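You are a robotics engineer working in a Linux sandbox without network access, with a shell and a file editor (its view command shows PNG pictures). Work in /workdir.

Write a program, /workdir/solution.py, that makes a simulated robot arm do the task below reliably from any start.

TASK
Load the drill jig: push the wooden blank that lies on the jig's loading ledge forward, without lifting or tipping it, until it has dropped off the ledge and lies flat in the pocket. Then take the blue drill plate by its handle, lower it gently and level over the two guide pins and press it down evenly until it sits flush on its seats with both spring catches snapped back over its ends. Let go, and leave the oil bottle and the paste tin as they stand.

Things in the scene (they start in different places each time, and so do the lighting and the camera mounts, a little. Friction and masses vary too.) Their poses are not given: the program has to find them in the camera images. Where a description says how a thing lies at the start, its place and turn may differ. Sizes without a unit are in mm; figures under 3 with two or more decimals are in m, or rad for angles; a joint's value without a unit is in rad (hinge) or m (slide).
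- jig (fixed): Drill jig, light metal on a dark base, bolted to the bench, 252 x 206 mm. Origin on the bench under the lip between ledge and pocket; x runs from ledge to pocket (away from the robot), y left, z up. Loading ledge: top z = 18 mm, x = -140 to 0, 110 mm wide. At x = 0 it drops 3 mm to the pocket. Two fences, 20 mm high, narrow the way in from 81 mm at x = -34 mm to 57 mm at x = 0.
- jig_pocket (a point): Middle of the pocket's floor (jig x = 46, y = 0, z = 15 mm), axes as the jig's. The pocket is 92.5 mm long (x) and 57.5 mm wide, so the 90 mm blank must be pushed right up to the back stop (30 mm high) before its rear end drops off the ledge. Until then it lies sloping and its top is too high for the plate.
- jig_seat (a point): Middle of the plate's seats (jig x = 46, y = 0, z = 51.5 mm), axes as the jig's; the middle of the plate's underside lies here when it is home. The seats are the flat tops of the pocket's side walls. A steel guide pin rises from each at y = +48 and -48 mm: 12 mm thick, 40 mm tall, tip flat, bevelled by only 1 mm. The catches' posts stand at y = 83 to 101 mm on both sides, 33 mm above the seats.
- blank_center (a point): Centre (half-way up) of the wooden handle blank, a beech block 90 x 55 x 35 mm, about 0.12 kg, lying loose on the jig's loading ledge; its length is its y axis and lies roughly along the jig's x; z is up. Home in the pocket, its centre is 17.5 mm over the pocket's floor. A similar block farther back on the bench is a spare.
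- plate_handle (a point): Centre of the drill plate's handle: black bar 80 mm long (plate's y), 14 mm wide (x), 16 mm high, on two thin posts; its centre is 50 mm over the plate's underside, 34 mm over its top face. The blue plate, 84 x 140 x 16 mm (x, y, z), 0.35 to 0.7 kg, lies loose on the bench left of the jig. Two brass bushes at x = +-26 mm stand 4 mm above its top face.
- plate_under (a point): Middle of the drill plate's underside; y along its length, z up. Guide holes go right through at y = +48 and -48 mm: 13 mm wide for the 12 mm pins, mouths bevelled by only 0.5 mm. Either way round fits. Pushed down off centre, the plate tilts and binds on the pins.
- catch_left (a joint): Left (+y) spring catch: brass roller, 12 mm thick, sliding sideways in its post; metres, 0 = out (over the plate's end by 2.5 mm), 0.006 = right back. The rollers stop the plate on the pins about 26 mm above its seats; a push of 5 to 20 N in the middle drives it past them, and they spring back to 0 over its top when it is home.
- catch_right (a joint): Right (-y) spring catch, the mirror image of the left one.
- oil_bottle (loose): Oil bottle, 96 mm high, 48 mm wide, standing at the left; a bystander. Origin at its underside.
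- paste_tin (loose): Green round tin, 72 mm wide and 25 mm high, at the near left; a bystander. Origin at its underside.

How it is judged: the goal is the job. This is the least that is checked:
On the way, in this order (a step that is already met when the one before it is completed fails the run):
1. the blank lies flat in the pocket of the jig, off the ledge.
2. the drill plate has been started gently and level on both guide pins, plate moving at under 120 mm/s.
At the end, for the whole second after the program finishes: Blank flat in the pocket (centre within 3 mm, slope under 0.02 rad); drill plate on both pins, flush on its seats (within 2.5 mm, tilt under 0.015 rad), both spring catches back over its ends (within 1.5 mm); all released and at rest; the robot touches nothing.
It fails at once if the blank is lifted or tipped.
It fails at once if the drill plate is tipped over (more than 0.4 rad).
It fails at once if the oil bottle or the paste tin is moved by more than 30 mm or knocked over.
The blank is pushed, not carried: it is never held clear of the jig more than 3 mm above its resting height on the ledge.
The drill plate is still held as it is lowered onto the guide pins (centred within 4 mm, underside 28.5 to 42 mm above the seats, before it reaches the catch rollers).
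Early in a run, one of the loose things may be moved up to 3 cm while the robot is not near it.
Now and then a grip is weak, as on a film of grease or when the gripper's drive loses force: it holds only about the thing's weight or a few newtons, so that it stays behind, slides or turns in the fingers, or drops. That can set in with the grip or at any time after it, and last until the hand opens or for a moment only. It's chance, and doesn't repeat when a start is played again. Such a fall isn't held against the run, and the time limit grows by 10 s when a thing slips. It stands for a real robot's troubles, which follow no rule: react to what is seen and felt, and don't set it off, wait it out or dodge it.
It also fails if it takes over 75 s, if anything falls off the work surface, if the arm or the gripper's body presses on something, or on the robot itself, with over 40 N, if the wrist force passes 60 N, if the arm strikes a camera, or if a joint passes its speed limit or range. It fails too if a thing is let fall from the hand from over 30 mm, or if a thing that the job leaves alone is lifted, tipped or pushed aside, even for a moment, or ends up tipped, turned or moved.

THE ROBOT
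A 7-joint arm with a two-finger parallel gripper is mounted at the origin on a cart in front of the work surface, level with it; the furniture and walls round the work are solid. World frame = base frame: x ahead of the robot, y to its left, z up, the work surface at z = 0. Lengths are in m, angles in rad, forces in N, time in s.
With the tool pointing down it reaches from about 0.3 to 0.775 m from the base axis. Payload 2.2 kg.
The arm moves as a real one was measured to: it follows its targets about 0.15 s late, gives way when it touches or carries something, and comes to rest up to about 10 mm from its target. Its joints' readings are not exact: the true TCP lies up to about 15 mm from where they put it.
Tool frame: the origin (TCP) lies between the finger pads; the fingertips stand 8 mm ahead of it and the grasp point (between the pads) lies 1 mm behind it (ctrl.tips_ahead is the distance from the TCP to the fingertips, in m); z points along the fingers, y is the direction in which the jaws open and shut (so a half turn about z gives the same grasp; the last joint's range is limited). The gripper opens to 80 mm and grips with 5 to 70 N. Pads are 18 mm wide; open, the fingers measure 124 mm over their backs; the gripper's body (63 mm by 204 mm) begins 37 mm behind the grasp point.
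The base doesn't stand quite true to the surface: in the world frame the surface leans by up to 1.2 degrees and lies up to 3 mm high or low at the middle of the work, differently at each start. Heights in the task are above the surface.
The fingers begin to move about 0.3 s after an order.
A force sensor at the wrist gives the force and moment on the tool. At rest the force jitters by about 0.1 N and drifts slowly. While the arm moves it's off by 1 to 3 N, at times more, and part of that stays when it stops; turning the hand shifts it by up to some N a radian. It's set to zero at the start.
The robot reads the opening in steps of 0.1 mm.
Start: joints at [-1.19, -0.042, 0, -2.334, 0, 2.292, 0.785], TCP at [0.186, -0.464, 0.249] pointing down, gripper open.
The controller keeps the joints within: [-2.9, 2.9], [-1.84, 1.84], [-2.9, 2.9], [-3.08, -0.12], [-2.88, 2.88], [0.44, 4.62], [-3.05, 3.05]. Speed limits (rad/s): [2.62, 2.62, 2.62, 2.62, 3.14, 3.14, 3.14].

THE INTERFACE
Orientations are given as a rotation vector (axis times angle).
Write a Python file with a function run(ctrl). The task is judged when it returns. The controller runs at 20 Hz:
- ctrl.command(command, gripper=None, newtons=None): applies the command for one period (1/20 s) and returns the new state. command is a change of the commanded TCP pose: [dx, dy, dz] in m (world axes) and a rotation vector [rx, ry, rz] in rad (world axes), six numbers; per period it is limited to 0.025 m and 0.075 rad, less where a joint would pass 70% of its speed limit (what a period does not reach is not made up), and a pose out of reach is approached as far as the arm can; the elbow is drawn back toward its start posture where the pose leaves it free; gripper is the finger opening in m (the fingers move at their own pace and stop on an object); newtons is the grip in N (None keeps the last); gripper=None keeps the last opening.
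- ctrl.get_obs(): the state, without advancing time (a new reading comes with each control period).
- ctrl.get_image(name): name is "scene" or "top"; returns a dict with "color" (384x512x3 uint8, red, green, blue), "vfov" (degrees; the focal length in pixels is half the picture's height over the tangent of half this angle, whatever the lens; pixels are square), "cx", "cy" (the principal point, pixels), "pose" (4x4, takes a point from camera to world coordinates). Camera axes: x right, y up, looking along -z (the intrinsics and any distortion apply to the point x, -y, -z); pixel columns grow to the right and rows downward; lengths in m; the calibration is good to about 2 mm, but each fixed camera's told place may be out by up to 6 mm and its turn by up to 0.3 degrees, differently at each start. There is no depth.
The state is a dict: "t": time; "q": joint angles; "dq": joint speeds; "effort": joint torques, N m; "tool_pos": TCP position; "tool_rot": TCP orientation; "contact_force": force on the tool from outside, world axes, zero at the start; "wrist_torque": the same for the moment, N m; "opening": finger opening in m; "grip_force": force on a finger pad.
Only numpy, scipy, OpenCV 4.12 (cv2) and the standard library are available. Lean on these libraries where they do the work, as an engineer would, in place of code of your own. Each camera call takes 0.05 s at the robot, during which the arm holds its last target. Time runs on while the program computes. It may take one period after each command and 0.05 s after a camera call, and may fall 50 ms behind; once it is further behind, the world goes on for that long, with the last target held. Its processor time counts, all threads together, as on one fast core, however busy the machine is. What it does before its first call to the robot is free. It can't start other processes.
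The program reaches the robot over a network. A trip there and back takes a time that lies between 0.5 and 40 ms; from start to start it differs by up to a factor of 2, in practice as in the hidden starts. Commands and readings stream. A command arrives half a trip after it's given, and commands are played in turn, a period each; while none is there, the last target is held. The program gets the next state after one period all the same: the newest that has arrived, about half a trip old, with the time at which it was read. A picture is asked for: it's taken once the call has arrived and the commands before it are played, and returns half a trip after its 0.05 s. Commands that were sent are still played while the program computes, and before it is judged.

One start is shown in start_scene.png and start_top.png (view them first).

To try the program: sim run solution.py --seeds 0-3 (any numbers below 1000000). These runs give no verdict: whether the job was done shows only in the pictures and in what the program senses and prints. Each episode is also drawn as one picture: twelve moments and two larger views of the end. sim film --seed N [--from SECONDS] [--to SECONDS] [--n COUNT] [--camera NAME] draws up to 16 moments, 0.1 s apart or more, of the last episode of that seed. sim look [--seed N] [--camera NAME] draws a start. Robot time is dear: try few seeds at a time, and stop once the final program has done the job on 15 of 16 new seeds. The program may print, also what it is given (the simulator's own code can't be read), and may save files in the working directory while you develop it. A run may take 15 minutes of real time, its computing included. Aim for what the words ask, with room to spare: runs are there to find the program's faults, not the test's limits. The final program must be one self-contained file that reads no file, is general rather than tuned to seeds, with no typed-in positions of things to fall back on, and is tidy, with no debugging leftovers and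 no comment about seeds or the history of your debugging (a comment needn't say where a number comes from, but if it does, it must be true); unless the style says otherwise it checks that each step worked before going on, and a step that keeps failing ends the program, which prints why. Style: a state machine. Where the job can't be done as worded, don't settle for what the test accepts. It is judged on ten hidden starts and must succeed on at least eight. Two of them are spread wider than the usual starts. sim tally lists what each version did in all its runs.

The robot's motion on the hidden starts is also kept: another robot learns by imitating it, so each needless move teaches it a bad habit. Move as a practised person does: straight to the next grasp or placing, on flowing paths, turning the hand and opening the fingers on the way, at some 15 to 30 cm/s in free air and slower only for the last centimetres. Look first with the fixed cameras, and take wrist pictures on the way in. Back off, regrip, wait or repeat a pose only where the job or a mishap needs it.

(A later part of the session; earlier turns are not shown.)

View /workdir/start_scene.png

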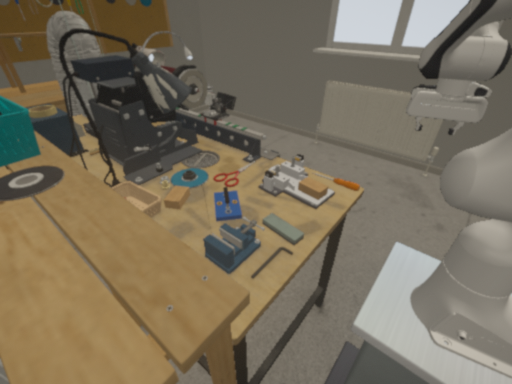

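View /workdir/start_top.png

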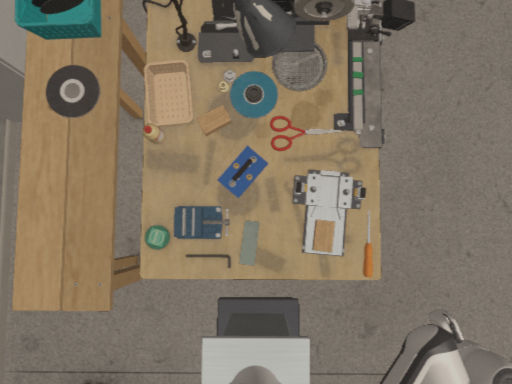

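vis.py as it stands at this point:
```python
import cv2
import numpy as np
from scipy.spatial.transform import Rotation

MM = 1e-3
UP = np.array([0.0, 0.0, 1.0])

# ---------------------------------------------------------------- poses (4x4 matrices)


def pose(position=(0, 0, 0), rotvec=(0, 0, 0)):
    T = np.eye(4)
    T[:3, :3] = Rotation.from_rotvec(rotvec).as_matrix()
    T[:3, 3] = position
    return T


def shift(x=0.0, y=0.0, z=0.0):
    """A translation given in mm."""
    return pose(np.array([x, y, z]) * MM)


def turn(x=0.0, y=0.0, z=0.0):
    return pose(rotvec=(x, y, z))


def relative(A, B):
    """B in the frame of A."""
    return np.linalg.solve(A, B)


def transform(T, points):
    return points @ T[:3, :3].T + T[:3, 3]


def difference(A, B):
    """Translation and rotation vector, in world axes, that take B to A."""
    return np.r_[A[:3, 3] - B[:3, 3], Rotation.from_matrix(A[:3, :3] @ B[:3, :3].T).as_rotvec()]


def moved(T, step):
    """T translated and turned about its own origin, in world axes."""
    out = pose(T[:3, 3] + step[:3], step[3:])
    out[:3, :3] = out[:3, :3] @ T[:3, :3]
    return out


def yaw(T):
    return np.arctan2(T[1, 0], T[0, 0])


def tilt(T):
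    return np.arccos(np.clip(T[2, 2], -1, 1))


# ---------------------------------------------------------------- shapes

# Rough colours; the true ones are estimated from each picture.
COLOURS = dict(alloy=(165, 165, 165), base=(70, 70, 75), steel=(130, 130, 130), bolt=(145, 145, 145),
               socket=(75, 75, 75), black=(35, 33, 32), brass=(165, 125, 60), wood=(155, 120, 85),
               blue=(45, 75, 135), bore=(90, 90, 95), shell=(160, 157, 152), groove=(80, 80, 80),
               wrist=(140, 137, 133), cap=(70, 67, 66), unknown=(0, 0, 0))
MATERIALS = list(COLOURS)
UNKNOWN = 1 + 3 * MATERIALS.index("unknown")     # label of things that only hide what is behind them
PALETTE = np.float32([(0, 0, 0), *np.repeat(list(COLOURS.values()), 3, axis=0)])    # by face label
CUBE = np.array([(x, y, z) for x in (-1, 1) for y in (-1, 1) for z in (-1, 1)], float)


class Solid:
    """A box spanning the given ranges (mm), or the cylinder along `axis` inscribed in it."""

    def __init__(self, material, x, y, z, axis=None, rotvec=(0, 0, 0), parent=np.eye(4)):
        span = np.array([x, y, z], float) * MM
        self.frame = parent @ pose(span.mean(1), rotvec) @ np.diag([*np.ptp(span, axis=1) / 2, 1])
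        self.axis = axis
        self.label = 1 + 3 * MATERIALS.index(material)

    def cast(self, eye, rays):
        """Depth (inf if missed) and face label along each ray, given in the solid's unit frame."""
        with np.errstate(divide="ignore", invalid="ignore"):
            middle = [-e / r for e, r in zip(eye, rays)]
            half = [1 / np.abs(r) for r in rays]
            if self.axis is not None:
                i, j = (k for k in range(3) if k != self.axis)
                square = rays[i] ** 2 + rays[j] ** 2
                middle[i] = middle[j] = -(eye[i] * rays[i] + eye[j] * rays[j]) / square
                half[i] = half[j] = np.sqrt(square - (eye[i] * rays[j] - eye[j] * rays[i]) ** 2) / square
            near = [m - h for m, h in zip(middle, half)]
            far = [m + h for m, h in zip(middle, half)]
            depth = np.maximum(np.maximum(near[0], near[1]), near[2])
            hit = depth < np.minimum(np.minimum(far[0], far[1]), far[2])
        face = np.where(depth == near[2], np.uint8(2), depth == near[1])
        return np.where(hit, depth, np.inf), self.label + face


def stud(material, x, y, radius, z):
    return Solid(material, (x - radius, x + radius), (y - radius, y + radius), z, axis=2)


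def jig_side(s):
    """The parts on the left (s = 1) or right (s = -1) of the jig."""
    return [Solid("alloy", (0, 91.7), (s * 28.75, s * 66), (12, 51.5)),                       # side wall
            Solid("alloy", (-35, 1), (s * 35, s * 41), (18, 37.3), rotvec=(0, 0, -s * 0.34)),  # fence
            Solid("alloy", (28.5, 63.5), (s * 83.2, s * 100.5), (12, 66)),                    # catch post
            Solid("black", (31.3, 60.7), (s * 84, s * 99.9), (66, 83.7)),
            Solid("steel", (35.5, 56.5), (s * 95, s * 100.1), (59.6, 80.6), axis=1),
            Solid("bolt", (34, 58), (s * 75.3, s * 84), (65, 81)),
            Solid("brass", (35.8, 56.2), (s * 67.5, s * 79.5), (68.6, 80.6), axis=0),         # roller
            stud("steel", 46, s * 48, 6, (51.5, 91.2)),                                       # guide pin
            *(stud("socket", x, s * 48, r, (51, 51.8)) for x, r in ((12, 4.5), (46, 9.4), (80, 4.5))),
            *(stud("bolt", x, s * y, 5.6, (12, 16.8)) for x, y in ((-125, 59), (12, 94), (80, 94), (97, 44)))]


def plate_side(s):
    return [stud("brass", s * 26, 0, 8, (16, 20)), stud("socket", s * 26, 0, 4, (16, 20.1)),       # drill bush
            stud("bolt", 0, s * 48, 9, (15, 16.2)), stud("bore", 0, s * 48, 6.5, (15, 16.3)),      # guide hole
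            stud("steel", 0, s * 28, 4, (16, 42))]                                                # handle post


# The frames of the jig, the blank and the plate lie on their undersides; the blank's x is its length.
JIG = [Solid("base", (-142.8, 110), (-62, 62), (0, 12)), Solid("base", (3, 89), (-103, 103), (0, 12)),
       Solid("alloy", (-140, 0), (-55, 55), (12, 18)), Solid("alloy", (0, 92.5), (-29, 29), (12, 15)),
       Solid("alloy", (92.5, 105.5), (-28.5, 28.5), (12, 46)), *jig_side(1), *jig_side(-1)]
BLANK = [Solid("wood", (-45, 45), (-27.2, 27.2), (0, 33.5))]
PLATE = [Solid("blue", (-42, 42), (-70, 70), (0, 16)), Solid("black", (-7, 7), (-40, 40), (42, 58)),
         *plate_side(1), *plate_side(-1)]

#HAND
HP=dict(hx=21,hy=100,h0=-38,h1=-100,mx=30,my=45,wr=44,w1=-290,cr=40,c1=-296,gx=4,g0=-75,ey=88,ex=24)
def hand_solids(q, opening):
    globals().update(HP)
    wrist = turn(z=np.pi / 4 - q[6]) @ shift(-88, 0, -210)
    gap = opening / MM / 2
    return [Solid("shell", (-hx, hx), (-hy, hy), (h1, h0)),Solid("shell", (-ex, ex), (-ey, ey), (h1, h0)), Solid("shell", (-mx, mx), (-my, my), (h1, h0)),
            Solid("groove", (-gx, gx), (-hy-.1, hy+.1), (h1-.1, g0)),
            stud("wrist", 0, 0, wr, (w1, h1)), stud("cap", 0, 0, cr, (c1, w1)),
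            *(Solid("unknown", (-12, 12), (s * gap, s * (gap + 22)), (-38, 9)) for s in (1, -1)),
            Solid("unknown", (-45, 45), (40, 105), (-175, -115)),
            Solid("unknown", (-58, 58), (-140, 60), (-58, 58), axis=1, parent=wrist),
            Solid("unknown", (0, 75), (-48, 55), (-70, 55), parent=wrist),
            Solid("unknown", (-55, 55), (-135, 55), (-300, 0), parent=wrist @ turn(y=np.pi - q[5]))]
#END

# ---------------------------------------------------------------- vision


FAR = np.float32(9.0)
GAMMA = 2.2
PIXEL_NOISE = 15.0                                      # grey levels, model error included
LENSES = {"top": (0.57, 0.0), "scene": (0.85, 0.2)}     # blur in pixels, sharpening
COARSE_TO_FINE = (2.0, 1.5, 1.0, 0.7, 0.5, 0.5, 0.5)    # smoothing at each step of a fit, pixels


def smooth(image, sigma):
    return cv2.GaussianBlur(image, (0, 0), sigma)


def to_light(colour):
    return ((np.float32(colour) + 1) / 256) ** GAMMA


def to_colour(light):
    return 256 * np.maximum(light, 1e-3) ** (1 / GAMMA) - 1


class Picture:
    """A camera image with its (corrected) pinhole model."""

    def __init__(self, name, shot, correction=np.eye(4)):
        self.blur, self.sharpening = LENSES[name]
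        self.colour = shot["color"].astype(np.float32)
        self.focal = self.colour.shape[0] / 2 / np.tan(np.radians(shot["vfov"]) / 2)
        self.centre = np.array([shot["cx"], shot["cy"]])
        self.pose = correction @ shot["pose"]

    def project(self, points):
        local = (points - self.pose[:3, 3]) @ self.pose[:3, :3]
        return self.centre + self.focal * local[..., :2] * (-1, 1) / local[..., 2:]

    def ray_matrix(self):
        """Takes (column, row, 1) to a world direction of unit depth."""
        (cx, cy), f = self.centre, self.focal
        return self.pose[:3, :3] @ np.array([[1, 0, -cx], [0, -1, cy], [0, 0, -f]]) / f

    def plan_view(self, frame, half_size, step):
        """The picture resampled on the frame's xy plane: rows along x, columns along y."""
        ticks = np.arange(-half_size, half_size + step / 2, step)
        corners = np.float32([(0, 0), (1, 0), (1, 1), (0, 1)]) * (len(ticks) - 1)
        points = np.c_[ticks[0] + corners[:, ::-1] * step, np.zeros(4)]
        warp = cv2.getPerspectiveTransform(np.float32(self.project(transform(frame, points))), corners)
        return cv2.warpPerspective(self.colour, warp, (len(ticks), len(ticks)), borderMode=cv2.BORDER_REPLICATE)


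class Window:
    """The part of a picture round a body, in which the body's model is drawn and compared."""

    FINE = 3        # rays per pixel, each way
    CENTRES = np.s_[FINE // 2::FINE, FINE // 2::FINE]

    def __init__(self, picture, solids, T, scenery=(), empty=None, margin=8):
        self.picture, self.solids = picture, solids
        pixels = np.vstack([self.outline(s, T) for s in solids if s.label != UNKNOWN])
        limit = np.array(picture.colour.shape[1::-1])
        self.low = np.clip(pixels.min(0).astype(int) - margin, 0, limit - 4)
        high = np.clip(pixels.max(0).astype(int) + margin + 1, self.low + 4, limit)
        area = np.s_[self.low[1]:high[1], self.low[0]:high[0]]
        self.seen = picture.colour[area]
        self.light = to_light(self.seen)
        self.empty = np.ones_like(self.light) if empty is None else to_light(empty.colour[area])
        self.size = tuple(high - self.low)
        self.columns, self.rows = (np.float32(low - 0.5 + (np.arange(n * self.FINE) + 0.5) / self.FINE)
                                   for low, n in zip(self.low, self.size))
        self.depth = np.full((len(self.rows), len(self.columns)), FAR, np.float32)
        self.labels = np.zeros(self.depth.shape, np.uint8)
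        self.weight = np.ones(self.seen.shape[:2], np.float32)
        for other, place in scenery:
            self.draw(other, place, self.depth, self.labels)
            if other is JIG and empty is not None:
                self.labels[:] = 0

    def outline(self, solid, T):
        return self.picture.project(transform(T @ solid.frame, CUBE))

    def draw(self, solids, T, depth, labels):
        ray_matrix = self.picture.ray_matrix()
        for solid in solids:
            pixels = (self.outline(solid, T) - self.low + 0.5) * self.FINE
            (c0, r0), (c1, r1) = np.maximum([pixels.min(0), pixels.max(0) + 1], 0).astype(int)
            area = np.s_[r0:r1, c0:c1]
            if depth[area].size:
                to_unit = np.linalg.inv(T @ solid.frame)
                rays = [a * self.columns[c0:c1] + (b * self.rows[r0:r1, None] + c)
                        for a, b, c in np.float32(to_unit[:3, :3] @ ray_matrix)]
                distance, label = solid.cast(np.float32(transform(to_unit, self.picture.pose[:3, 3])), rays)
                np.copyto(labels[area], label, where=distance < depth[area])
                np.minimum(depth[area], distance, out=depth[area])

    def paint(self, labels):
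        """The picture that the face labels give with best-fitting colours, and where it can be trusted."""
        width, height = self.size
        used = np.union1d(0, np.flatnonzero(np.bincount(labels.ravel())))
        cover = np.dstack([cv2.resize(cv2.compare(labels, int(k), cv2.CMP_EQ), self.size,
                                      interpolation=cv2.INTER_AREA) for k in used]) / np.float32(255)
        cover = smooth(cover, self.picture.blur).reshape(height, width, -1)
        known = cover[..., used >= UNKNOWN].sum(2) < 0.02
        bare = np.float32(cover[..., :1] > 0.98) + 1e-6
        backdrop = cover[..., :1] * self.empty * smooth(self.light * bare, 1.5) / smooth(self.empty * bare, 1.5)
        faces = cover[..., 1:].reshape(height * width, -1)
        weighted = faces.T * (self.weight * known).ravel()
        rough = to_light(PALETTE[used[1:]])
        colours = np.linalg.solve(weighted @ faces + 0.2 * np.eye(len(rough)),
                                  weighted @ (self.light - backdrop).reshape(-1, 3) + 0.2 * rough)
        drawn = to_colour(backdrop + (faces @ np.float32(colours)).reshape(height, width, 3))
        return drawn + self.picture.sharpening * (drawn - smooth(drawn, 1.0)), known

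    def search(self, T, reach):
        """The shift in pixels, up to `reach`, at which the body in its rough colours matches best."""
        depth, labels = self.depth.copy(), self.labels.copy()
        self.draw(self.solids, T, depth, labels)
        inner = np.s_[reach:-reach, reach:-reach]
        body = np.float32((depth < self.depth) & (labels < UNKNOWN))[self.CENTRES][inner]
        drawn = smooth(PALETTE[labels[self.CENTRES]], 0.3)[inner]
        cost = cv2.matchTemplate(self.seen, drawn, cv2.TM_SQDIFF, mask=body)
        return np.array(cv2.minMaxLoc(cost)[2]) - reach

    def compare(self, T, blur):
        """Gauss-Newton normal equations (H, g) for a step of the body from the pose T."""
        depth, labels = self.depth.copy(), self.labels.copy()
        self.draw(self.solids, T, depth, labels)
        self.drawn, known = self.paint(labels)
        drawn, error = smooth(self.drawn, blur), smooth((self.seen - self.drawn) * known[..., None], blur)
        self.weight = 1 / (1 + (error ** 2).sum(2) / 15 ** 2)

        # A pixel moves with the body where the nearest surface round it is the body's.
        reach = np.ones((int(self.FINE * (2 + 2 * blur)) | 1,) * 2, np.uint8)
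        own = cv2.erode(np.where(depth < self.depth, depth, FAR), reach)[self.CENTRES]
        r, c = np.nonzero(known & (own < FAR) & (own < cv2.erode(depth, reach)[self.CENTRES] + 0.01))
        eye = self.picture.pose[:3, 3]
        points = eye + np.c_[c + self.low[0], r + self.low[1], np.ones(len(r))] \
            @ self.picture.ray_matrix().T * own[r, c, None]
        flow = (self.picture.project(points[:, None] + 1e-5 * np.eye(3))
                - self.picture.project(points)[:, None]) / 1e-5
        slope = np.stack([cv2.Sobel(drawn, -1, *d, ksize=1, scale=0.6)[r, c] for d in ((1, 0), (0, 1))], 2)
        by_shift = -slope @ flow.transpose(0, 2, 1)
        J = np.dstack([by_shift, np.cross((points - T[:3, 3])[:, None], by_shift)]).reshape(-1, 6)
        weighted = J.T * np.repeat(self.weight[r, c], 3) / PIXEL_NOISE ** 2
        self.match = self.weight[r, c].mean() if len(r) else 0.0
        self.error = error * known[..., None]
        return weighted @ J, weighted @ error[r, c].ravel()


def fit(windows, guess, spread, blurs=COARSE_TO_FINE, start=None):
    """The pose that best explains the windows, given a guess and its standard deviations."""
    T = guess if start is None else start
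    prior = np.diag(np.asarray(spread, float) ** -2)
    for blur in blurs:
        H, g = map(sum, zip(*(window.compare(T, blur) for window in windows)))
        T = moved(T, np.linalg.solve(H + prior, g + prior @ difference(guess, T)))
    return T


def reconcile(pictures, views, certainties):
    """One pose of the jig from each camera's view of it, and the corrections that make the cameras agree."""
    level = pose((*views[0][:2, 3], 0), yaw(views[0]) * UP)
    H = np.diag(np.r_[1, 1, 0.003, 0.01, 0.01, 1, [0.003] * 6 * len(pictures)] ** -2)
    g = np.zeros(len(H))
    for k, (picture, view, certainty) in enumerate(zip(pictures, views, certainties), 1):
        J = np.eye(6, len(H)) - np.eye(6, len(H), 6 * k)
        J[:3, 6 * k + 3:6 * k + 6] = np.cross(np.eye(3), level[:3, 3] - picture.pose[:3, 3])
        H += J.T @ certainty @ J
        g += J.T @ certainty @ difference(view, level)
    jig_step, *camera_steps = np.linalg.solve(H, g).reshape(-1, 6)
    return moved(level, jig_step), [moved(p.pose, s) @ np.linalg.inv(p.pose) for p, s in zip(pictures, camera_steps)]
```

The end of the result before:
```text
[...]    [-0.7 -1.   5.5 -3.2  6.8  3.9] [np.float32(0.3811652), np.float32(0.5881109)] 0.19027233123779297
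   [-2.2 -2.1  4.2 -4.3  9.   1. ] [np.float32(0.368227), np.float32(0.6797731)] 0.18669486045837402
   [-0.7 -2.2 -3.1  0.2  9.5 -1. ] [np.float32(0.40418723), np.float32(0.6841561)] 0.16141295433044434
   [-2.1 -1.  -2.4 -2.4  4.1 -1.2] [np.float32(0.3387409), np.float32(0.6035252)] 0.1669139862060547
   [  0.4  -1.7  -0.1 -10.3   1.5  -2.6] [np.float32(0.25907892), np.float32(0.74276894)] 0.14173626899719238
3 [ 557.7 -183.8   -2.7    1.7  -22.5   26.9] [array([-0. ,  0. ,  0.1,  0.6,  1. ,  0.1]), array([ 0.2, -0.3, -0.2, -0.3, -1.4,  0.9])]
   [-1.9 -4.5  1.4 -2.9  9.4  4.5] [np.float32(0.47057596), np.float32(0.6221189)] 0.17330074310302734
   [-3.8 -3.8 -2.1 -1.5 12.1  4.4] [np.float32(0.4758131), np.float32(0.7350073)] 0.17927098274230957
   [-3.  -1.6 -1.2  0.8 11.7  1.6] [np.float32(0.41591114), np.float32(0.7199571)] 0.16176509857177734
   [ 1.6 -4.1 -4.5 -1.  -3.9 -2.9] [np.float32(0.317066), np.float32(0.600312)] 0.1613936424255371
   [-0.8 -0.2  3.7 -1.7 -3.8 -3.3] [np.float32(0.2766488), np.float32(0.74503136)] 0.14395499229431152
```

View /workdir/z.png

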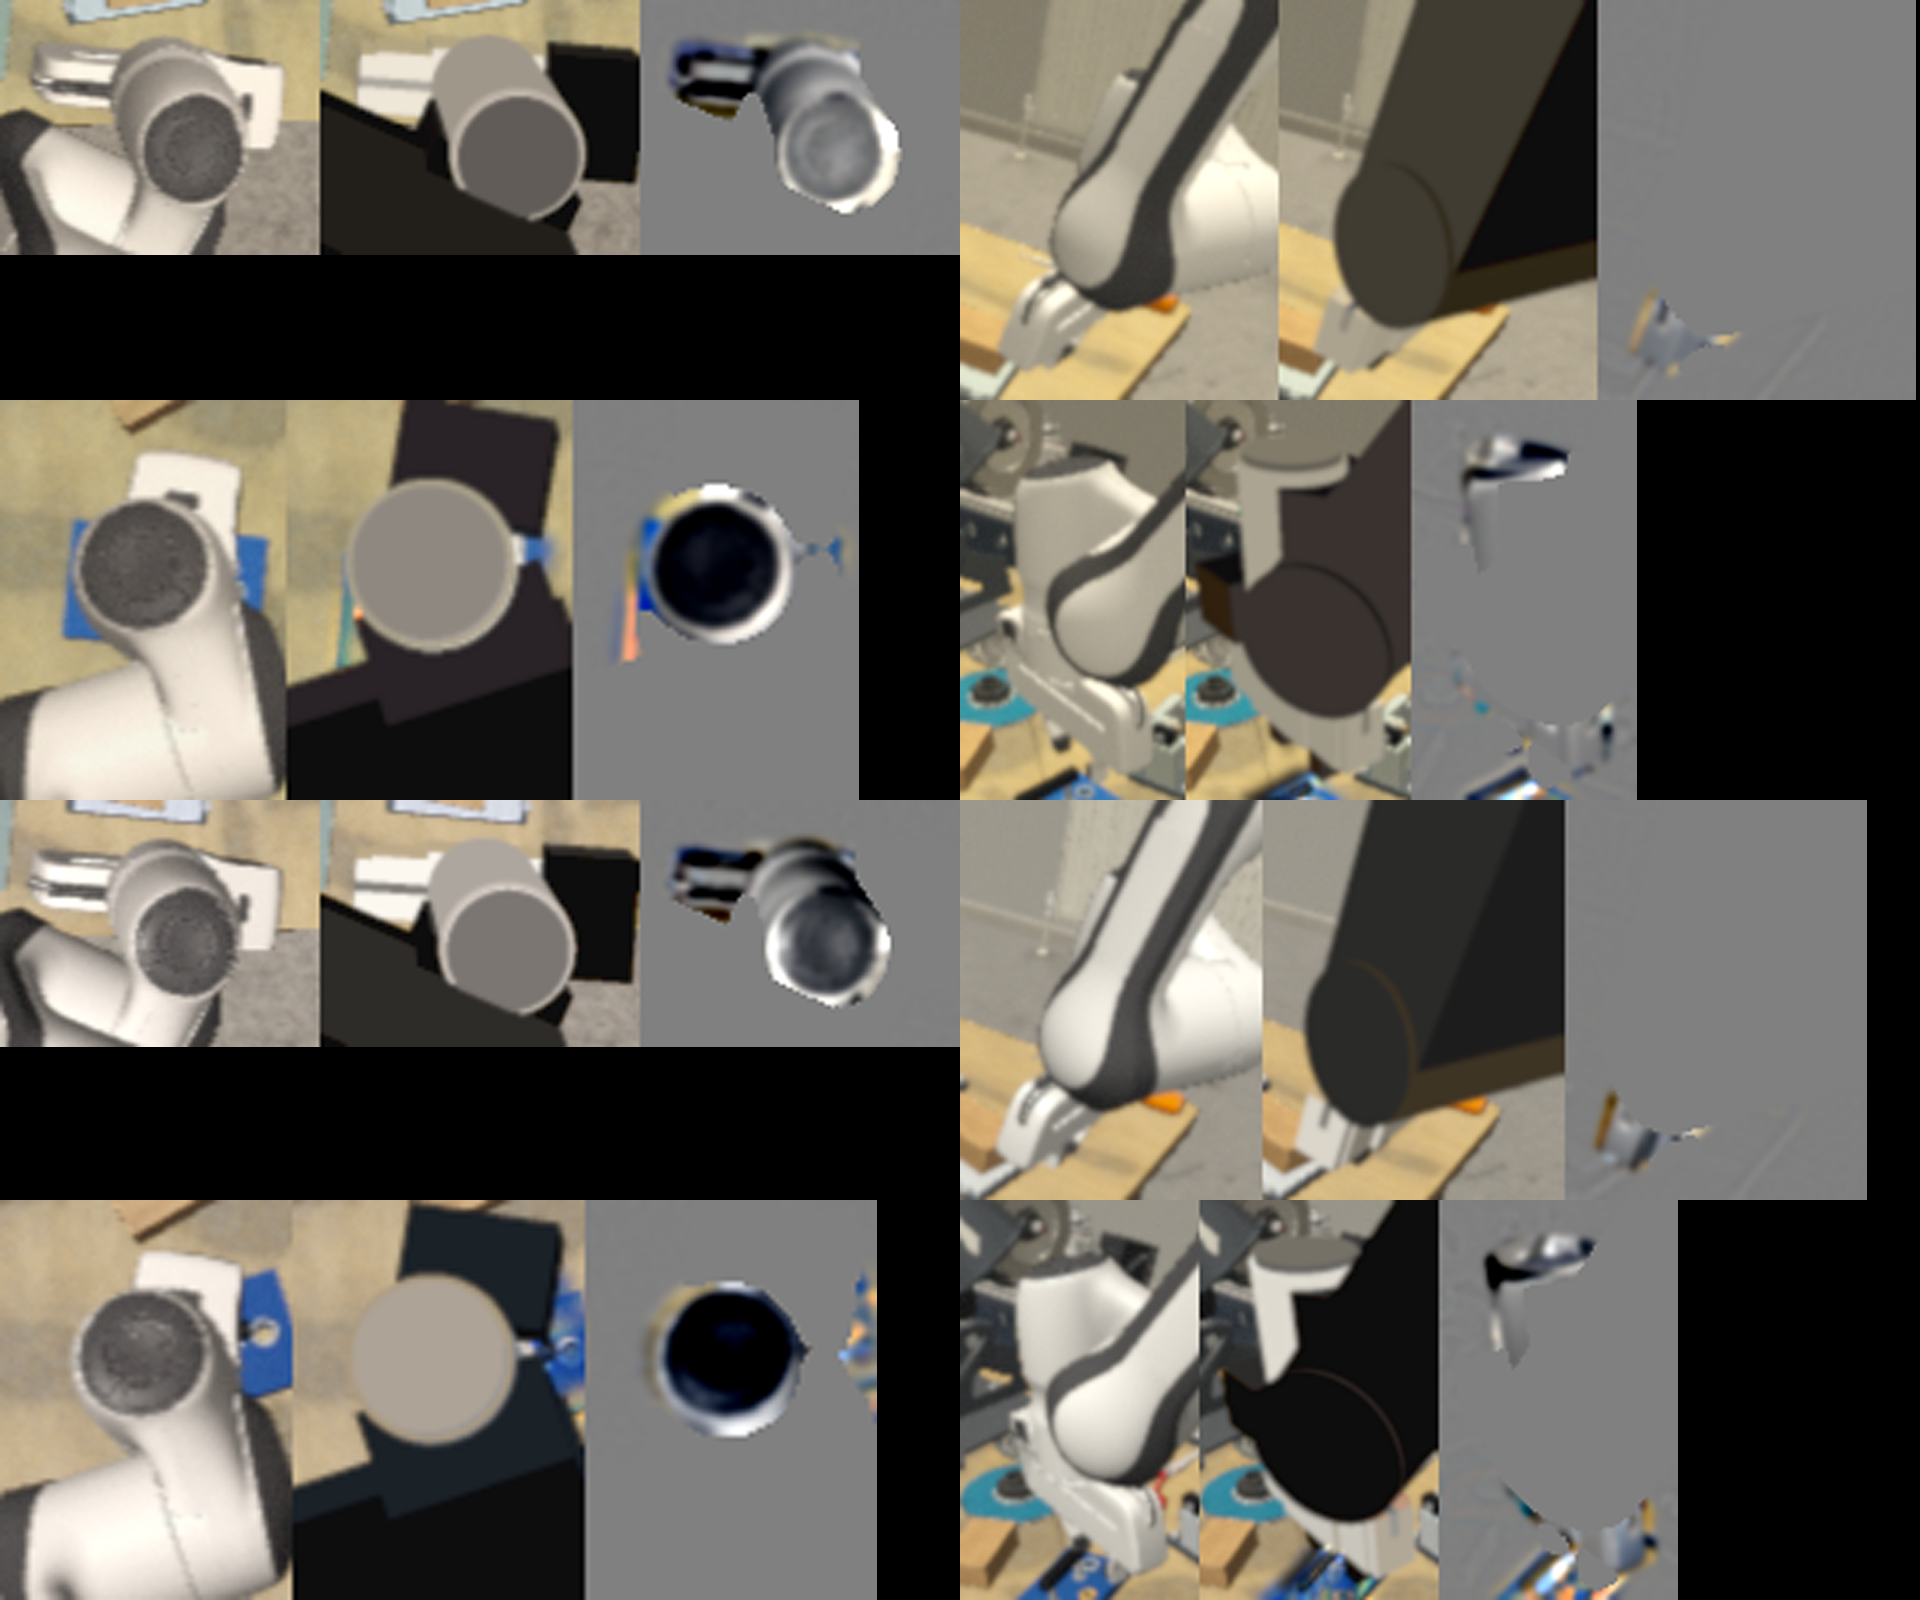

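```bash
cd /workdir; cat > logic.py <<'E'


def find(picture, solids, ground, frame, half_size, yaws):
    """Rough pose of a body that lies on `ground` near the frame, by matching its plan; and the match's score."""
    step = 3 * MM
    boxes = sorted(((transform(s.frame, CUBE), s.label) for s in solids), key=lambda box: box[0][:, 2].max())
    half = np.ceil(np.max([np.abs(corners[:, :2]) for corners, _ in boxes], (0, 1)) / step).astype(int) + 3
    plan = np.full((*(2 * half + 1), 3), ground, np.float32)
    for corners, label in boxes:
        low, high = (np.rint(edge(corners[:, :2], 0) / step + half + 0.5).astype(int) for edge in (np.min, np.max))
        plan[low[0]:high[0], low[1]:high[1]] = PALETTE[label]
    top = shift(z=boxes[0][0][:, 2].max() / MM)
    matches = []
    for angle in yaws:
        view = picture.plan_view(frame @ turn(z=angle) @ top, half_size, step)
        _, score, _, corner = cv2.minMaxLoc(cv2.matchTemplate(view, plan, cv2.TM_CCOEFF_NORMED))
        matches.append((frame @ turn(z=angle) @ pose((*((corner[::-1] + half) * step - half_size), 0)), score))
    return max(matches, key=lambda match: match[1])


# ---------------------------------------------------------------- motion

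PERIOD = 0.05
FAST, SLOW = 0.27, 0.08     # m/s in free air, and for the last centimetres
TURN_RATE = 1.3             # rad/s


class Arm:
    """Follows target poses, with feedback on the joints' readings against friction and sag."""

    LAG = np.array([0.15, 0.15, 0.15, 0.17, 0.17, 0.21])    # s
    P_GAIN, I_GAIN = 0.6, 3.5
    MAX_TRIM = np.array([0.02] * 3 + [0.06] * 3)

    def __init__(self, ctrl):
        self.ctrl = ctrl
        self.state = ctrl.get_obs()
        self.offset = np.zeros(6)       # from the joints' reading to where the cameras see the hand
        self.trim = np.zeros(6)
        self.target = self.expected = self.sent = self.pose
        self.jaws = {}

    @property
    def pose(self):
        return moved(pose(self.state["tool_pos"], self.state["tool_rot"]), self.offset)

    @property
    def force(self):
        return np.asarray(self.state["contact_force"])

    def seen_at(self, T):
        """Take T as the hand's present pose, without moving it."""
        change = difference(T, self.pose)
        self.offset += change
        self.target, self.expected, self.sent = (moved(P, change) for P in (self.target, self.expected, self.sent))

    def set_jaws(self, opening, newtons=40):
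        self.jaws = dict(gripper=opening, newtons=newtons)

    def step(self, target=None, pressing=np.zeros(3)):
        """One period. There is no feedback along the unit vector `pressing`, so the arm gives way there."""
        if target is not None:
            self.target = target
        error = difference(self.expected, self.pose)
        error[:3] -= pressing * (pressing @ error[:3])
        self.trim = np.clip(self.trim + self.I_GAIN * PERIOD * error, -self.MAX_TRIM, self.MAX_TRIM)
        change = difference(moved(self.target, self.trim + self.P_GAIN * error), self.sent)
        change /= max(1, np.linalg.norm(change[:3]) / 0.024, np.linalg.norm(change[3:]) / 0.074)
        self.sent = moved(self.sent, change)
        before, self.state = self.state["t"], self.ctrl.command(change, **self.jaws)
        caught_up = 1 - np.exp((before - self.state["t"]) / self.LAG)
        self.expected = moved(self.expected, caught_up * difference(self.target, self.expected))

    def path(self, *legs):
        """Targets, one per period, along the legs (pose, speed), with the corners and both ends rounded."""
        start = self.target
        knots = np.array([np.zeros(6)] + [difference(T, start) for T, _ in legs])
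        times = np.cumsum([0] + [max(np.linalg.norm(d[:3]) / speed, np.linalg.norm(d[3:]) / TURN_RATE, 1e-3)
                                 for d, (_, speed) in zip(np.diff(knots, axis=0), legs)])
        clock = np.arange(-3 * PERIOD, times[-1] + 5 * PERIOD, PERIOD)
        straight = np.column_stack([np.interp(clock, times, k) for k in knots.T])
        return [moved(start, d) for d in gaussian_filter1d(straight, 2.2, axis=0, mode="nearest", radius=4)]

    def move(self, *legs, max_force=20):
        """Follow the legs; stop and return False if the hand runs into something."""
        before = self.force
        for target in self.path(*legs):
            self.step(target)
            if np.linalg.norm(self.force - before) > max_force:
                self.ease_off()
                return False
        return True

    def settle(self, tolerance=2 * MM, patience=0.5):
        """Let the hand reach its target and slow down."""
        for _ in range(round(patience / PERIOD)):
            before = self.pose
            self.step()
            error, motion = (np.linalg.norm(difference(T, self.pose) * (1, 1, 0.5, 0.04, 0.04, 0.05))
                             for T in (self.target, before))
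            if error < tolerance and motion < tolerance / 4:
                return

    def ease_off(self):
        """Stop pressing: the target becomes the place where the hand is."""
        self.target = self.expected = self.pose
        for _ in range(2):
            self.step(pressing=np.zeros(3))


# ---------------------------------------------------------------- the job

BENCH_COLOUR = (155, 135, 105)
REACH_MIDDLE, REACH_HALF = pose((0.54, 0, 0)), 0.42     # the part of the bench that is searched
DOWN = turn(x=np.pi)                                    # tool pointing down, jaws along y

LEDGE_Z, SEAT_Z, PIN_TIP_Z = 18, 51.5, 91.5             # mm, in the jig's frame
BLANK_HOME = shift(46.5, 0, 15)
PINS = shift(46, 0, PIN_TIP_Z)
SEAT = shift(46, 0, SEAT_Z)

PUSH_LEAN = turn(y=-0.2)    # fingers forward, which keeps the gripper's body off the pins and posts
PUSH_Z = LEDGE_Z + 21       # of the TCP, mm
PUSH_FRONT = 10             # from the TCP to the fingertips' pushing edge, mm
GRASP_Z = 48                # of the TCP over the plate's underside, mm
HANDLE_WIDTH = 14 * MM


class GiveUp(Exception):
    pass


def millimetres(frame, T):
    """Where T lies in the frame, in mm."""
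    return relative(frame, T)[:3, 3] / MM


def raised(T, height):
    return moved(T, np.r_[height * UP, 0, 0, 0])


def nearer_half_turn(T, other):
    """T or T turned half round its z axis, whichever is turned less from the other pose."""
    return T if T[:3, 0] @ other[:3, 0] >= 0 else T @ turn(z=np.pi)


class Job:
    """The state machine. Each state does one step, checks it, and returns the next state (None when done)."""

    def __init__(self, ctrl):
        self.ctrl = ctrl
        self.arm = Arm(ctrl)
        self.corrections = [np.eye(4)] * len(LENSES)
        self.failures = Counter()
        self.jig = self.blank = self.plate = None
        self.in_hand = None         # the plate's pose in the tool frame
        self.empty_force = None     # the wrist's reading before it takes the plate's weight
        self.pictures = self.jig_pictures = self.plate_pictures = None

    def retry(self, state, why, limit=3):
        self.failures[why] += 1
        if self.failures[why] > limit:
            raise GiveUp(why)
        print(f"{self.arm.state['t']:.1f} s: {why}; trying again")
        return state

    # ---- seeing

    def look(self):
        self.pictures = [Picture(name, self.ctrl.get_image(name), c) for name, c in zip(LENSES, self.corrections)]
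        self.arm.step()

    def hand(self):
        return hand_solids(self.arm.state["q"], self.arm.state["opening"])

    def refine(self, solids, guess, spread, scenery, backdrops=(None, None), blurs=COARSE_TO_FINE):
        """Fit a body in the latest pictures. Returns its pose and how well it matches, from 0 to 1."""
        scenery = [(JIG, self.jig), *scenery]
        windows = [Window(p, solids, guess, scenery, b) for p, b in zip(self.pictures, backdrops)]
        T = fit(windows, guess, spread, blurs)
        return T, max(w.match for w in windows)

    def see_hand(self, backdrops):
        T, match = self.refine(self.hand(), self.arm.pose, [0.008] * 3 + [0.001] * 3, [], backdrops)
        print('hand', difference(T, self.arm.pose) * 1e3, match)

    def see_blank(self, guess, spread):
        self.blank, match = self.refine(BLANK, guess, spread, [(self.hand(), self.arm.pose)])
        print('blank', difference(relative(self.jig, self.blank), np.eye(4)) * 1e3, match)

    def find_blank(self):
        guess, score = find(self.pictures[0], BLANK, COLOURS["alloy"], self.jig @ shift(-50, 0, LEDGE_Z),
                            0.15, np.arange(-0.6, 0.61, 0.1))
        print('find blank', score)
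        return guess

    def find_plate(self):
        bench = self.jig @ pose((*relative(self.jig, REACH_MIDDLE)[:2, 3], 0))
        guess, score = find(self.pictures[0], PLATE, BENCH_COLOUR, bench, REACH_HALF, np.arange(0, np.pi, np.pi / 16))
        self.plate, match = self.refine(PLATE, guess, (0.01, 0.01, 0.002, 0.003, 0.003, 0.2), [(self.hand(), self.arm.pose)])
        self.plate_pictures = self.pictures
        print('find plate', score, difference(relative(self.jig, self.plate), np.eye(4)) * 1e3, match)

    def see_held_plate(self, spread, blurs):
        self.look()
        self.plate, match = self.refine(PLATE, self.arm.pose @ self.in_hand, spread,
                                        [(BLANK, self.blank), (self.hand(), self.arm.pose)], self.jig_pictures, blurs)
        self.in_hand = relative(self.arm.pose, self.plate)
        print('held', difference(relative(self.jig @ PINS, nearer_half_turn(self.plate,self.jig)), np.eye(4)) * 1e3, match)

    def holding(self):
        return abs(self.arm.state["opening"] - HANDLE_WIDTH) < 4 * MM

    def hand_for(self, place):
        """The hand's pose that puts the held plate at a place in the jig's frame."""
        return nearer_half_turn(self.jig @ place, self.arm.pose @ self.in_hand) @ np.linalg.inv(self.in_hand)

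    def plate_height(self):
        return millimetres(self.jig, self.arm.pose @ self.in_hand)[2]

    def pusher(self, x, y, z=PUSH_Z):
        """The hand's pose with its pushing edge at (x, y) of the jig."""
        return nearer_half_turn(self.jig @ shift(x - PUSH_FRONT, y, z) @ PUSH_LEAN @ DOWN, self.jig)

    # ---- states

    def survey(self):
        self.look()
        self.jig, score = find(self.pictures[0], JIG, BENCH_COLOUR, REACH_MIDDLE, REACH_HALF, np.arange(-0.64, 0.65, 0.08))
        print('jig', score)
        on_jig = relative(self.jig, self.find_blank())
        views, certainties = [], []
        for picture in self.pictures:
            window = Window(picture, JIG, self.jig, [(BLANK, self.jig @ on_jig)])
            self.jig = fit([window], self.jig, (0.02, 0.02, 0.01, 0.01, 0.01, 0.1), (3, 3, 2, *COARSE_TO_FINE))
            views.append(self.jig)
            certainties.append(window.compare(self.jig, 0.5)[0])
            print(window.match)
        self.jig, self.corrections = reconcile(self.pictures, views, certainties)
        for picture, correction in zip(self.pictures, self.corrections):
            picture.pose = correction @ picture.pose
        self.jig_pictures = self.pictures
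        self.blank = self.jig @ on_jig
        return self.reach_blank

    def reach_blank(self):
        x, y, _ = millimetres(self.jig, self.blank @ shift(-45))
        self.arm.set_jaws(20 * MM)
        self.arm.move((self.pusher(x - 30, y - 15, PUSH_Z + 40), FAST), (self.pusher(x - 28, y, PUSH_Z + 12), 0.15))
        self.arm.settle()
        self.look()
        self.see_hand(self.jig_pictures)
        self.see_blank(self.find_blank(), (0.01, 0.01, 1e-4, 1e-3, 1e-3, 0.1))
        return self.push_blank

    def push_blank(self):
        arm, forward = self.arm, self.jig[:3, 0]
        x, y, _ = millimetres(self.jig, self.blank @ shift(-45))
        middle = millimetres(self.jig, self.blank)[1]
        before = arm.force
        for target in arm.path((self.pusher(x - 10, middle), SLOW), (self.pusher(x + 3, middle), 0.06),
                               (self.pusher(max(x + 4, -85), 0), 0.07), (self.pusher(max(x + 5, -5), 0), 0.1),
                               (self.pusher(35, 0), 0.03)):
            arm.step(target, forward)
            if (before - arm.force) @ forward > 10:
                break
        print('push end', millimetres(self.jig, arm.pose), arm.force - before)
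        arm.ease_off()
        self.look()
        self.see_blank(self.jig @ BLANK_HOME, (0.02, 0.001, 0.001, 1e-3, 1e-3, 0.01))
        self.find_plate()
        return self.reach_plate

    def reach_plate(self):
        arm = self.arm
        grasp = nearer_half_turn(self.plate @ shift(z=GRASP_Z) @ DOWN, arm.pose)
        x, y, z = millimetres(self.jig, arm.pose)
        clear = moved(arm.target, np.r_[self.jig[:3, :3] @ (-15, 0, 85 - z) * MM, 0, 0, 0])
        over = raised(grasp, 0.065)
        crest = moved(clear, 0.25 * difference(over, clear))
        crest = raised(crest, (120 - millimetres(self.jig, crest)[2]) * MM)
        for k, target in enumerate(arm.path((clear, 0.2), (crest, FAST), (over, FAST), (raised(grasp, 0.035), 0.15))):
            if k == 5:
                arm.set_jaws(50 * MM)
            arm.step(target)
        arm.settle()
        self.look()
        self.see_hand(self.plate_pictures)
        self.see_blank(self.jig @ BLANK_HOME, (0.02, 0.001, 0.003, 1e-3, 0.03, 0.01))
        return self.grasp_plate

    def grasp_plate(self):
        arm = self.arm
        arm.move((nearer_half_turn(self.plate @ shift(z=GRASP_Z) @ DOWN, arm.pose), SLOW))
        arm.set_jaws(0, 70)
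        self.empty_force = arm.force
        for _ in range(30):
            arm.step()
            if arm.state["grip_force"] > 30:
                break
        self.in_hand = relative(arm.pose, self.plate)
        self.in_hand[1, 3] = 0
        return self.carry_plate

    def carry_plate(self):
        arm = self.arm
        over = self.hand_for(PINS @ shift(z=16))
        lifted = raised(arm.target, over[2, 3] - arm.target[2, 3])
        arm.move((raised(arm.target, 0.02), 0.12), (moved(lifted, 0.1 * difference(over, lifted)), FAST), (over, FAST), (self.hand_for(PINS @ shift(z=10)), SLOW))
        arm.settle()
        if not self.holding():
            raise GiveUp('lost')
        return self.align_plate

    def align_plate(self):
        arm = self.arm
        self.see_held_plate([0.006] * 3 + [0.02] * 3, COARSE_TO_FINE)
        arm.move((self.hand_for(PINS @ shift(z=4)), 0.04))
        arm.settle(0.6 * MM, 1)
        self.see_held_plate([0.002] * 3 + [0.01] * 3, COARSE_TO_FINE[-4:])
        return self.start_on_pins

    def start_on_pins(self):
        arm = self.arm
        before = arm.force
        for target in arm.path((self.hand_for(PINS @ shift(z=2)), 0.015), (self.hand_for(PINS @ shift(z=-12)), 0.02)):
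            arm.step(target, UP)
            if (arm.force - before)[2] > 6:
                break
        print('start', self.plate_height(), arm.force - before)
        if self.plate_height() > PIN_TIP_Z - 4:
            arm.ease_off()
            arm.move((raised(arm.target, 0.005), SLOW))
            return self.retry(self.align_plate, "missed pins")
        return self.press_home

    def press_home(self):
        arm = self.arm
        for _ in range(60):
            load = arm.force - self.empty_force
            if load[2] > 28:
                break
            arm.step(moved(arm.target, np.r_[-self.jig[:3, 2] * 0.04 * PERIOD, 0, 0, 0]), UP)
        print('press', self.plate_height(), load, millimetres(self.jig @ SEAT, arm.pose @ self.in_hand))
        arm.ease_off()
        return self.release

    def release(self):
        arm = self.arm
        arm.set_jaws(45 * MM)
        while arm.state["opening"] < 25 * MM:
            arm.step()
        arm.move((raised(arm.target, 0.07), 0.2))
        arm.settle()
        self.look()
        self.plate, match = self.refine(PLATE, self.jig @ SEAT, [0.004] * 3 + [0.02] * 3, [(BLANK, self.blank), (self.hand(), arm.pose)], self.jig_pictures)
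        print('final', difference(relative(self.jig @ SEAT, self.plate), np.eye(4)) * 1e3, match)


def run(ctrl):
    cv2.setNumThreads(1)
    state = Job(ctrl).survey
    try:
        while state:
            state = state()
    except GiveUp as reason:
        print(f"Stopped in {state.__name__}: {reason}")
E
cat > logwrap.py <<'E'

_run = run
def run(ctrl):
    import pickle,sys
    np.set_printoptions(precision=1,suppress=True,linewidth=160)
    LOG=[];IM=[];JB=[]
    s0,l0=Arm.step,Job.look
    def who():
        f=sys._getframe()
        while f.f_back.f_code is not _run.__code__: f=f.f_back
        return f.f_code.co_name
    def step(self,*a,**k):
        s0(self,*a,**k);LOG.append((who(),self.target,self.sent,self.pose,self.state))
    def look(self,*a,**k):
        l0(self,*a,**k);JB[:]=[self];IM.append((who(),self.pictures,self.arm.state,self.arm.pose,self.blank,self.plate,self.in_hand))
    Arm.step,Job.look=step,look
    try:_run(ctrl)
    finally:
        Arm.step,Job.look=s0,l0
        key=int(abs((np.linalg.inv(JB[0].corrections[0])@IM[0][1][0].pose)[0,3])*1e6)
        print('key',key)
        pickle.dump(dict(log=LOG,jig=JB[0].jig,im=[(a,[dict(vars(p),colour=p.colour.astype('u1')) for p in P],*r) for a,P,*r in IM]),open('data/run_%d.pkl'%key,'wb'))
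E
sed -i 's/^import cv2$/from collections import Counter\n\nimport cv2/; s/^from scipy.spatial/from scipy.ndimage import gaussian_filter1d\nfrom scipy.spatial/' vis.py
cat > go.sh <<'E'
sim run dev.py --seeds $1 > out.txt; grep -v "drawn, picture\|printed:\| key " out.txt
awk '/^seed .*:/{s=$2; sub(":","",s)} $1=="key"{system("mv data/run_"$2".pkl data/r"s".pkl")}' out.txt
E
cat vis.py logic.py logwrap.py > dev.py; bash go.sh 0-2
```

```text
seed 0: ran (16.24 s, 0.82 s of it while the program computed)
  peaks (forces smoothed over 0.04 s; joint_speed as a share of its limit): {'wrist_N': 27.06, 'joint_speed': 0.29}
    jig 0.6205032467842102
    find blank 0.9050333499908447
    0.8430229
    0.85277015
    hand [-1.  -1.   1.4 -0.4  4.3  1.4] 0.59570265
    find blank 0.8848869204521179
    blank [-84.4   5.6  18.2   0.    0.6  59.1] 0.80308825
    push end [-3.2 -0.7 38.9] [-10.8   1.1   4. ]
    blank [47.6  1.5 14.7 -0.1  0.1  6.9] 0.8146281
    find plate 0.7479204535484314 [ 45.3 362.3  -1.2  -1.   -5.4 321.8] 0.84667635
    hand [-0.1  2.6 -2.8  1.3 -2.5 -0.6] 0.64665395
    blank [42.6  1.7 18.  -1.1  5.  -8.7] 0.88559294
    Stopped in carry_plate: lost
seed 1: ran (13.66 s, 0.82 s of it while the program computed)
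  peaks (forces smoothed over 0.04 s; joint_speed as a share of its limit): {'wrist_N': 32.4, 'joint_speed': 0.56}
    jig 0.6630219221115112
    find blank 0.8191121816635132
    0.8686103
    0.863681
    hand [-1.4 -0.9  0.1  0.2  2.5  0.1] 0.71801126
    find blank 0.825538158416748
    blank [-87.7  -1.4  18.3   0.7   0.1 -18.5] 0.922969
    push end [-139.5    0.5   35.2] [-12.8  -1.6  14. ]
    blank [43.2  1.6 18.4  0.2  0.1  0. ] 0.90182424
    find plate 0.8440987467765808 [ 115.6  210.2    0.8   -2.8   -0.3 2893.8] 0.8574109
    hand [-2.2  3.5 -0.2 -1.8 -0.9  0.1] 0.62040436
    blank [42.6  1.9 19.5  2.1 13.9 -0.2] 0.90727144
    Stopped in carry_plate: lost
seed 2: ran (15.63 s, 0.82 s of it while the program computed)
  peaks (forces smoothed over 0.04 s; joint_speed as a share of its limit): {'wrist_N': 26.5, 'joint_speed': 0.36}
    jig 0.6649894714355469
    find blank 0.8878215551376343
    0.85477537
    0.81519777
    hand [-1.4 -2.5 -0.  -1.5  2.3  0.1] 0.5787548
    find blank 0.9019858241081238
    blank [ -85.8    2.5   18.1   -0.2   -0.2 -107.5] 0.9151597
    push end [-4.9  0.  38.8] [-10.2   1.    4.3]
    blank [48.  -0.1 15.   0.   0.1  3.4] 0.8368664
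    find plate 0.8038299083709717 [ 80.8 250.4  -1.9  -2.5  -8.7 408.8] 0.85298884
    hand [ 3.1 -2.9 -3.6  2.6 -2.4 -0.8] 0.52521896
    blank [41.4  0.8 16.  -3.9 29.8 -6.6] 0.8951304
    Stopped in carry_plate: lost
3 run
```

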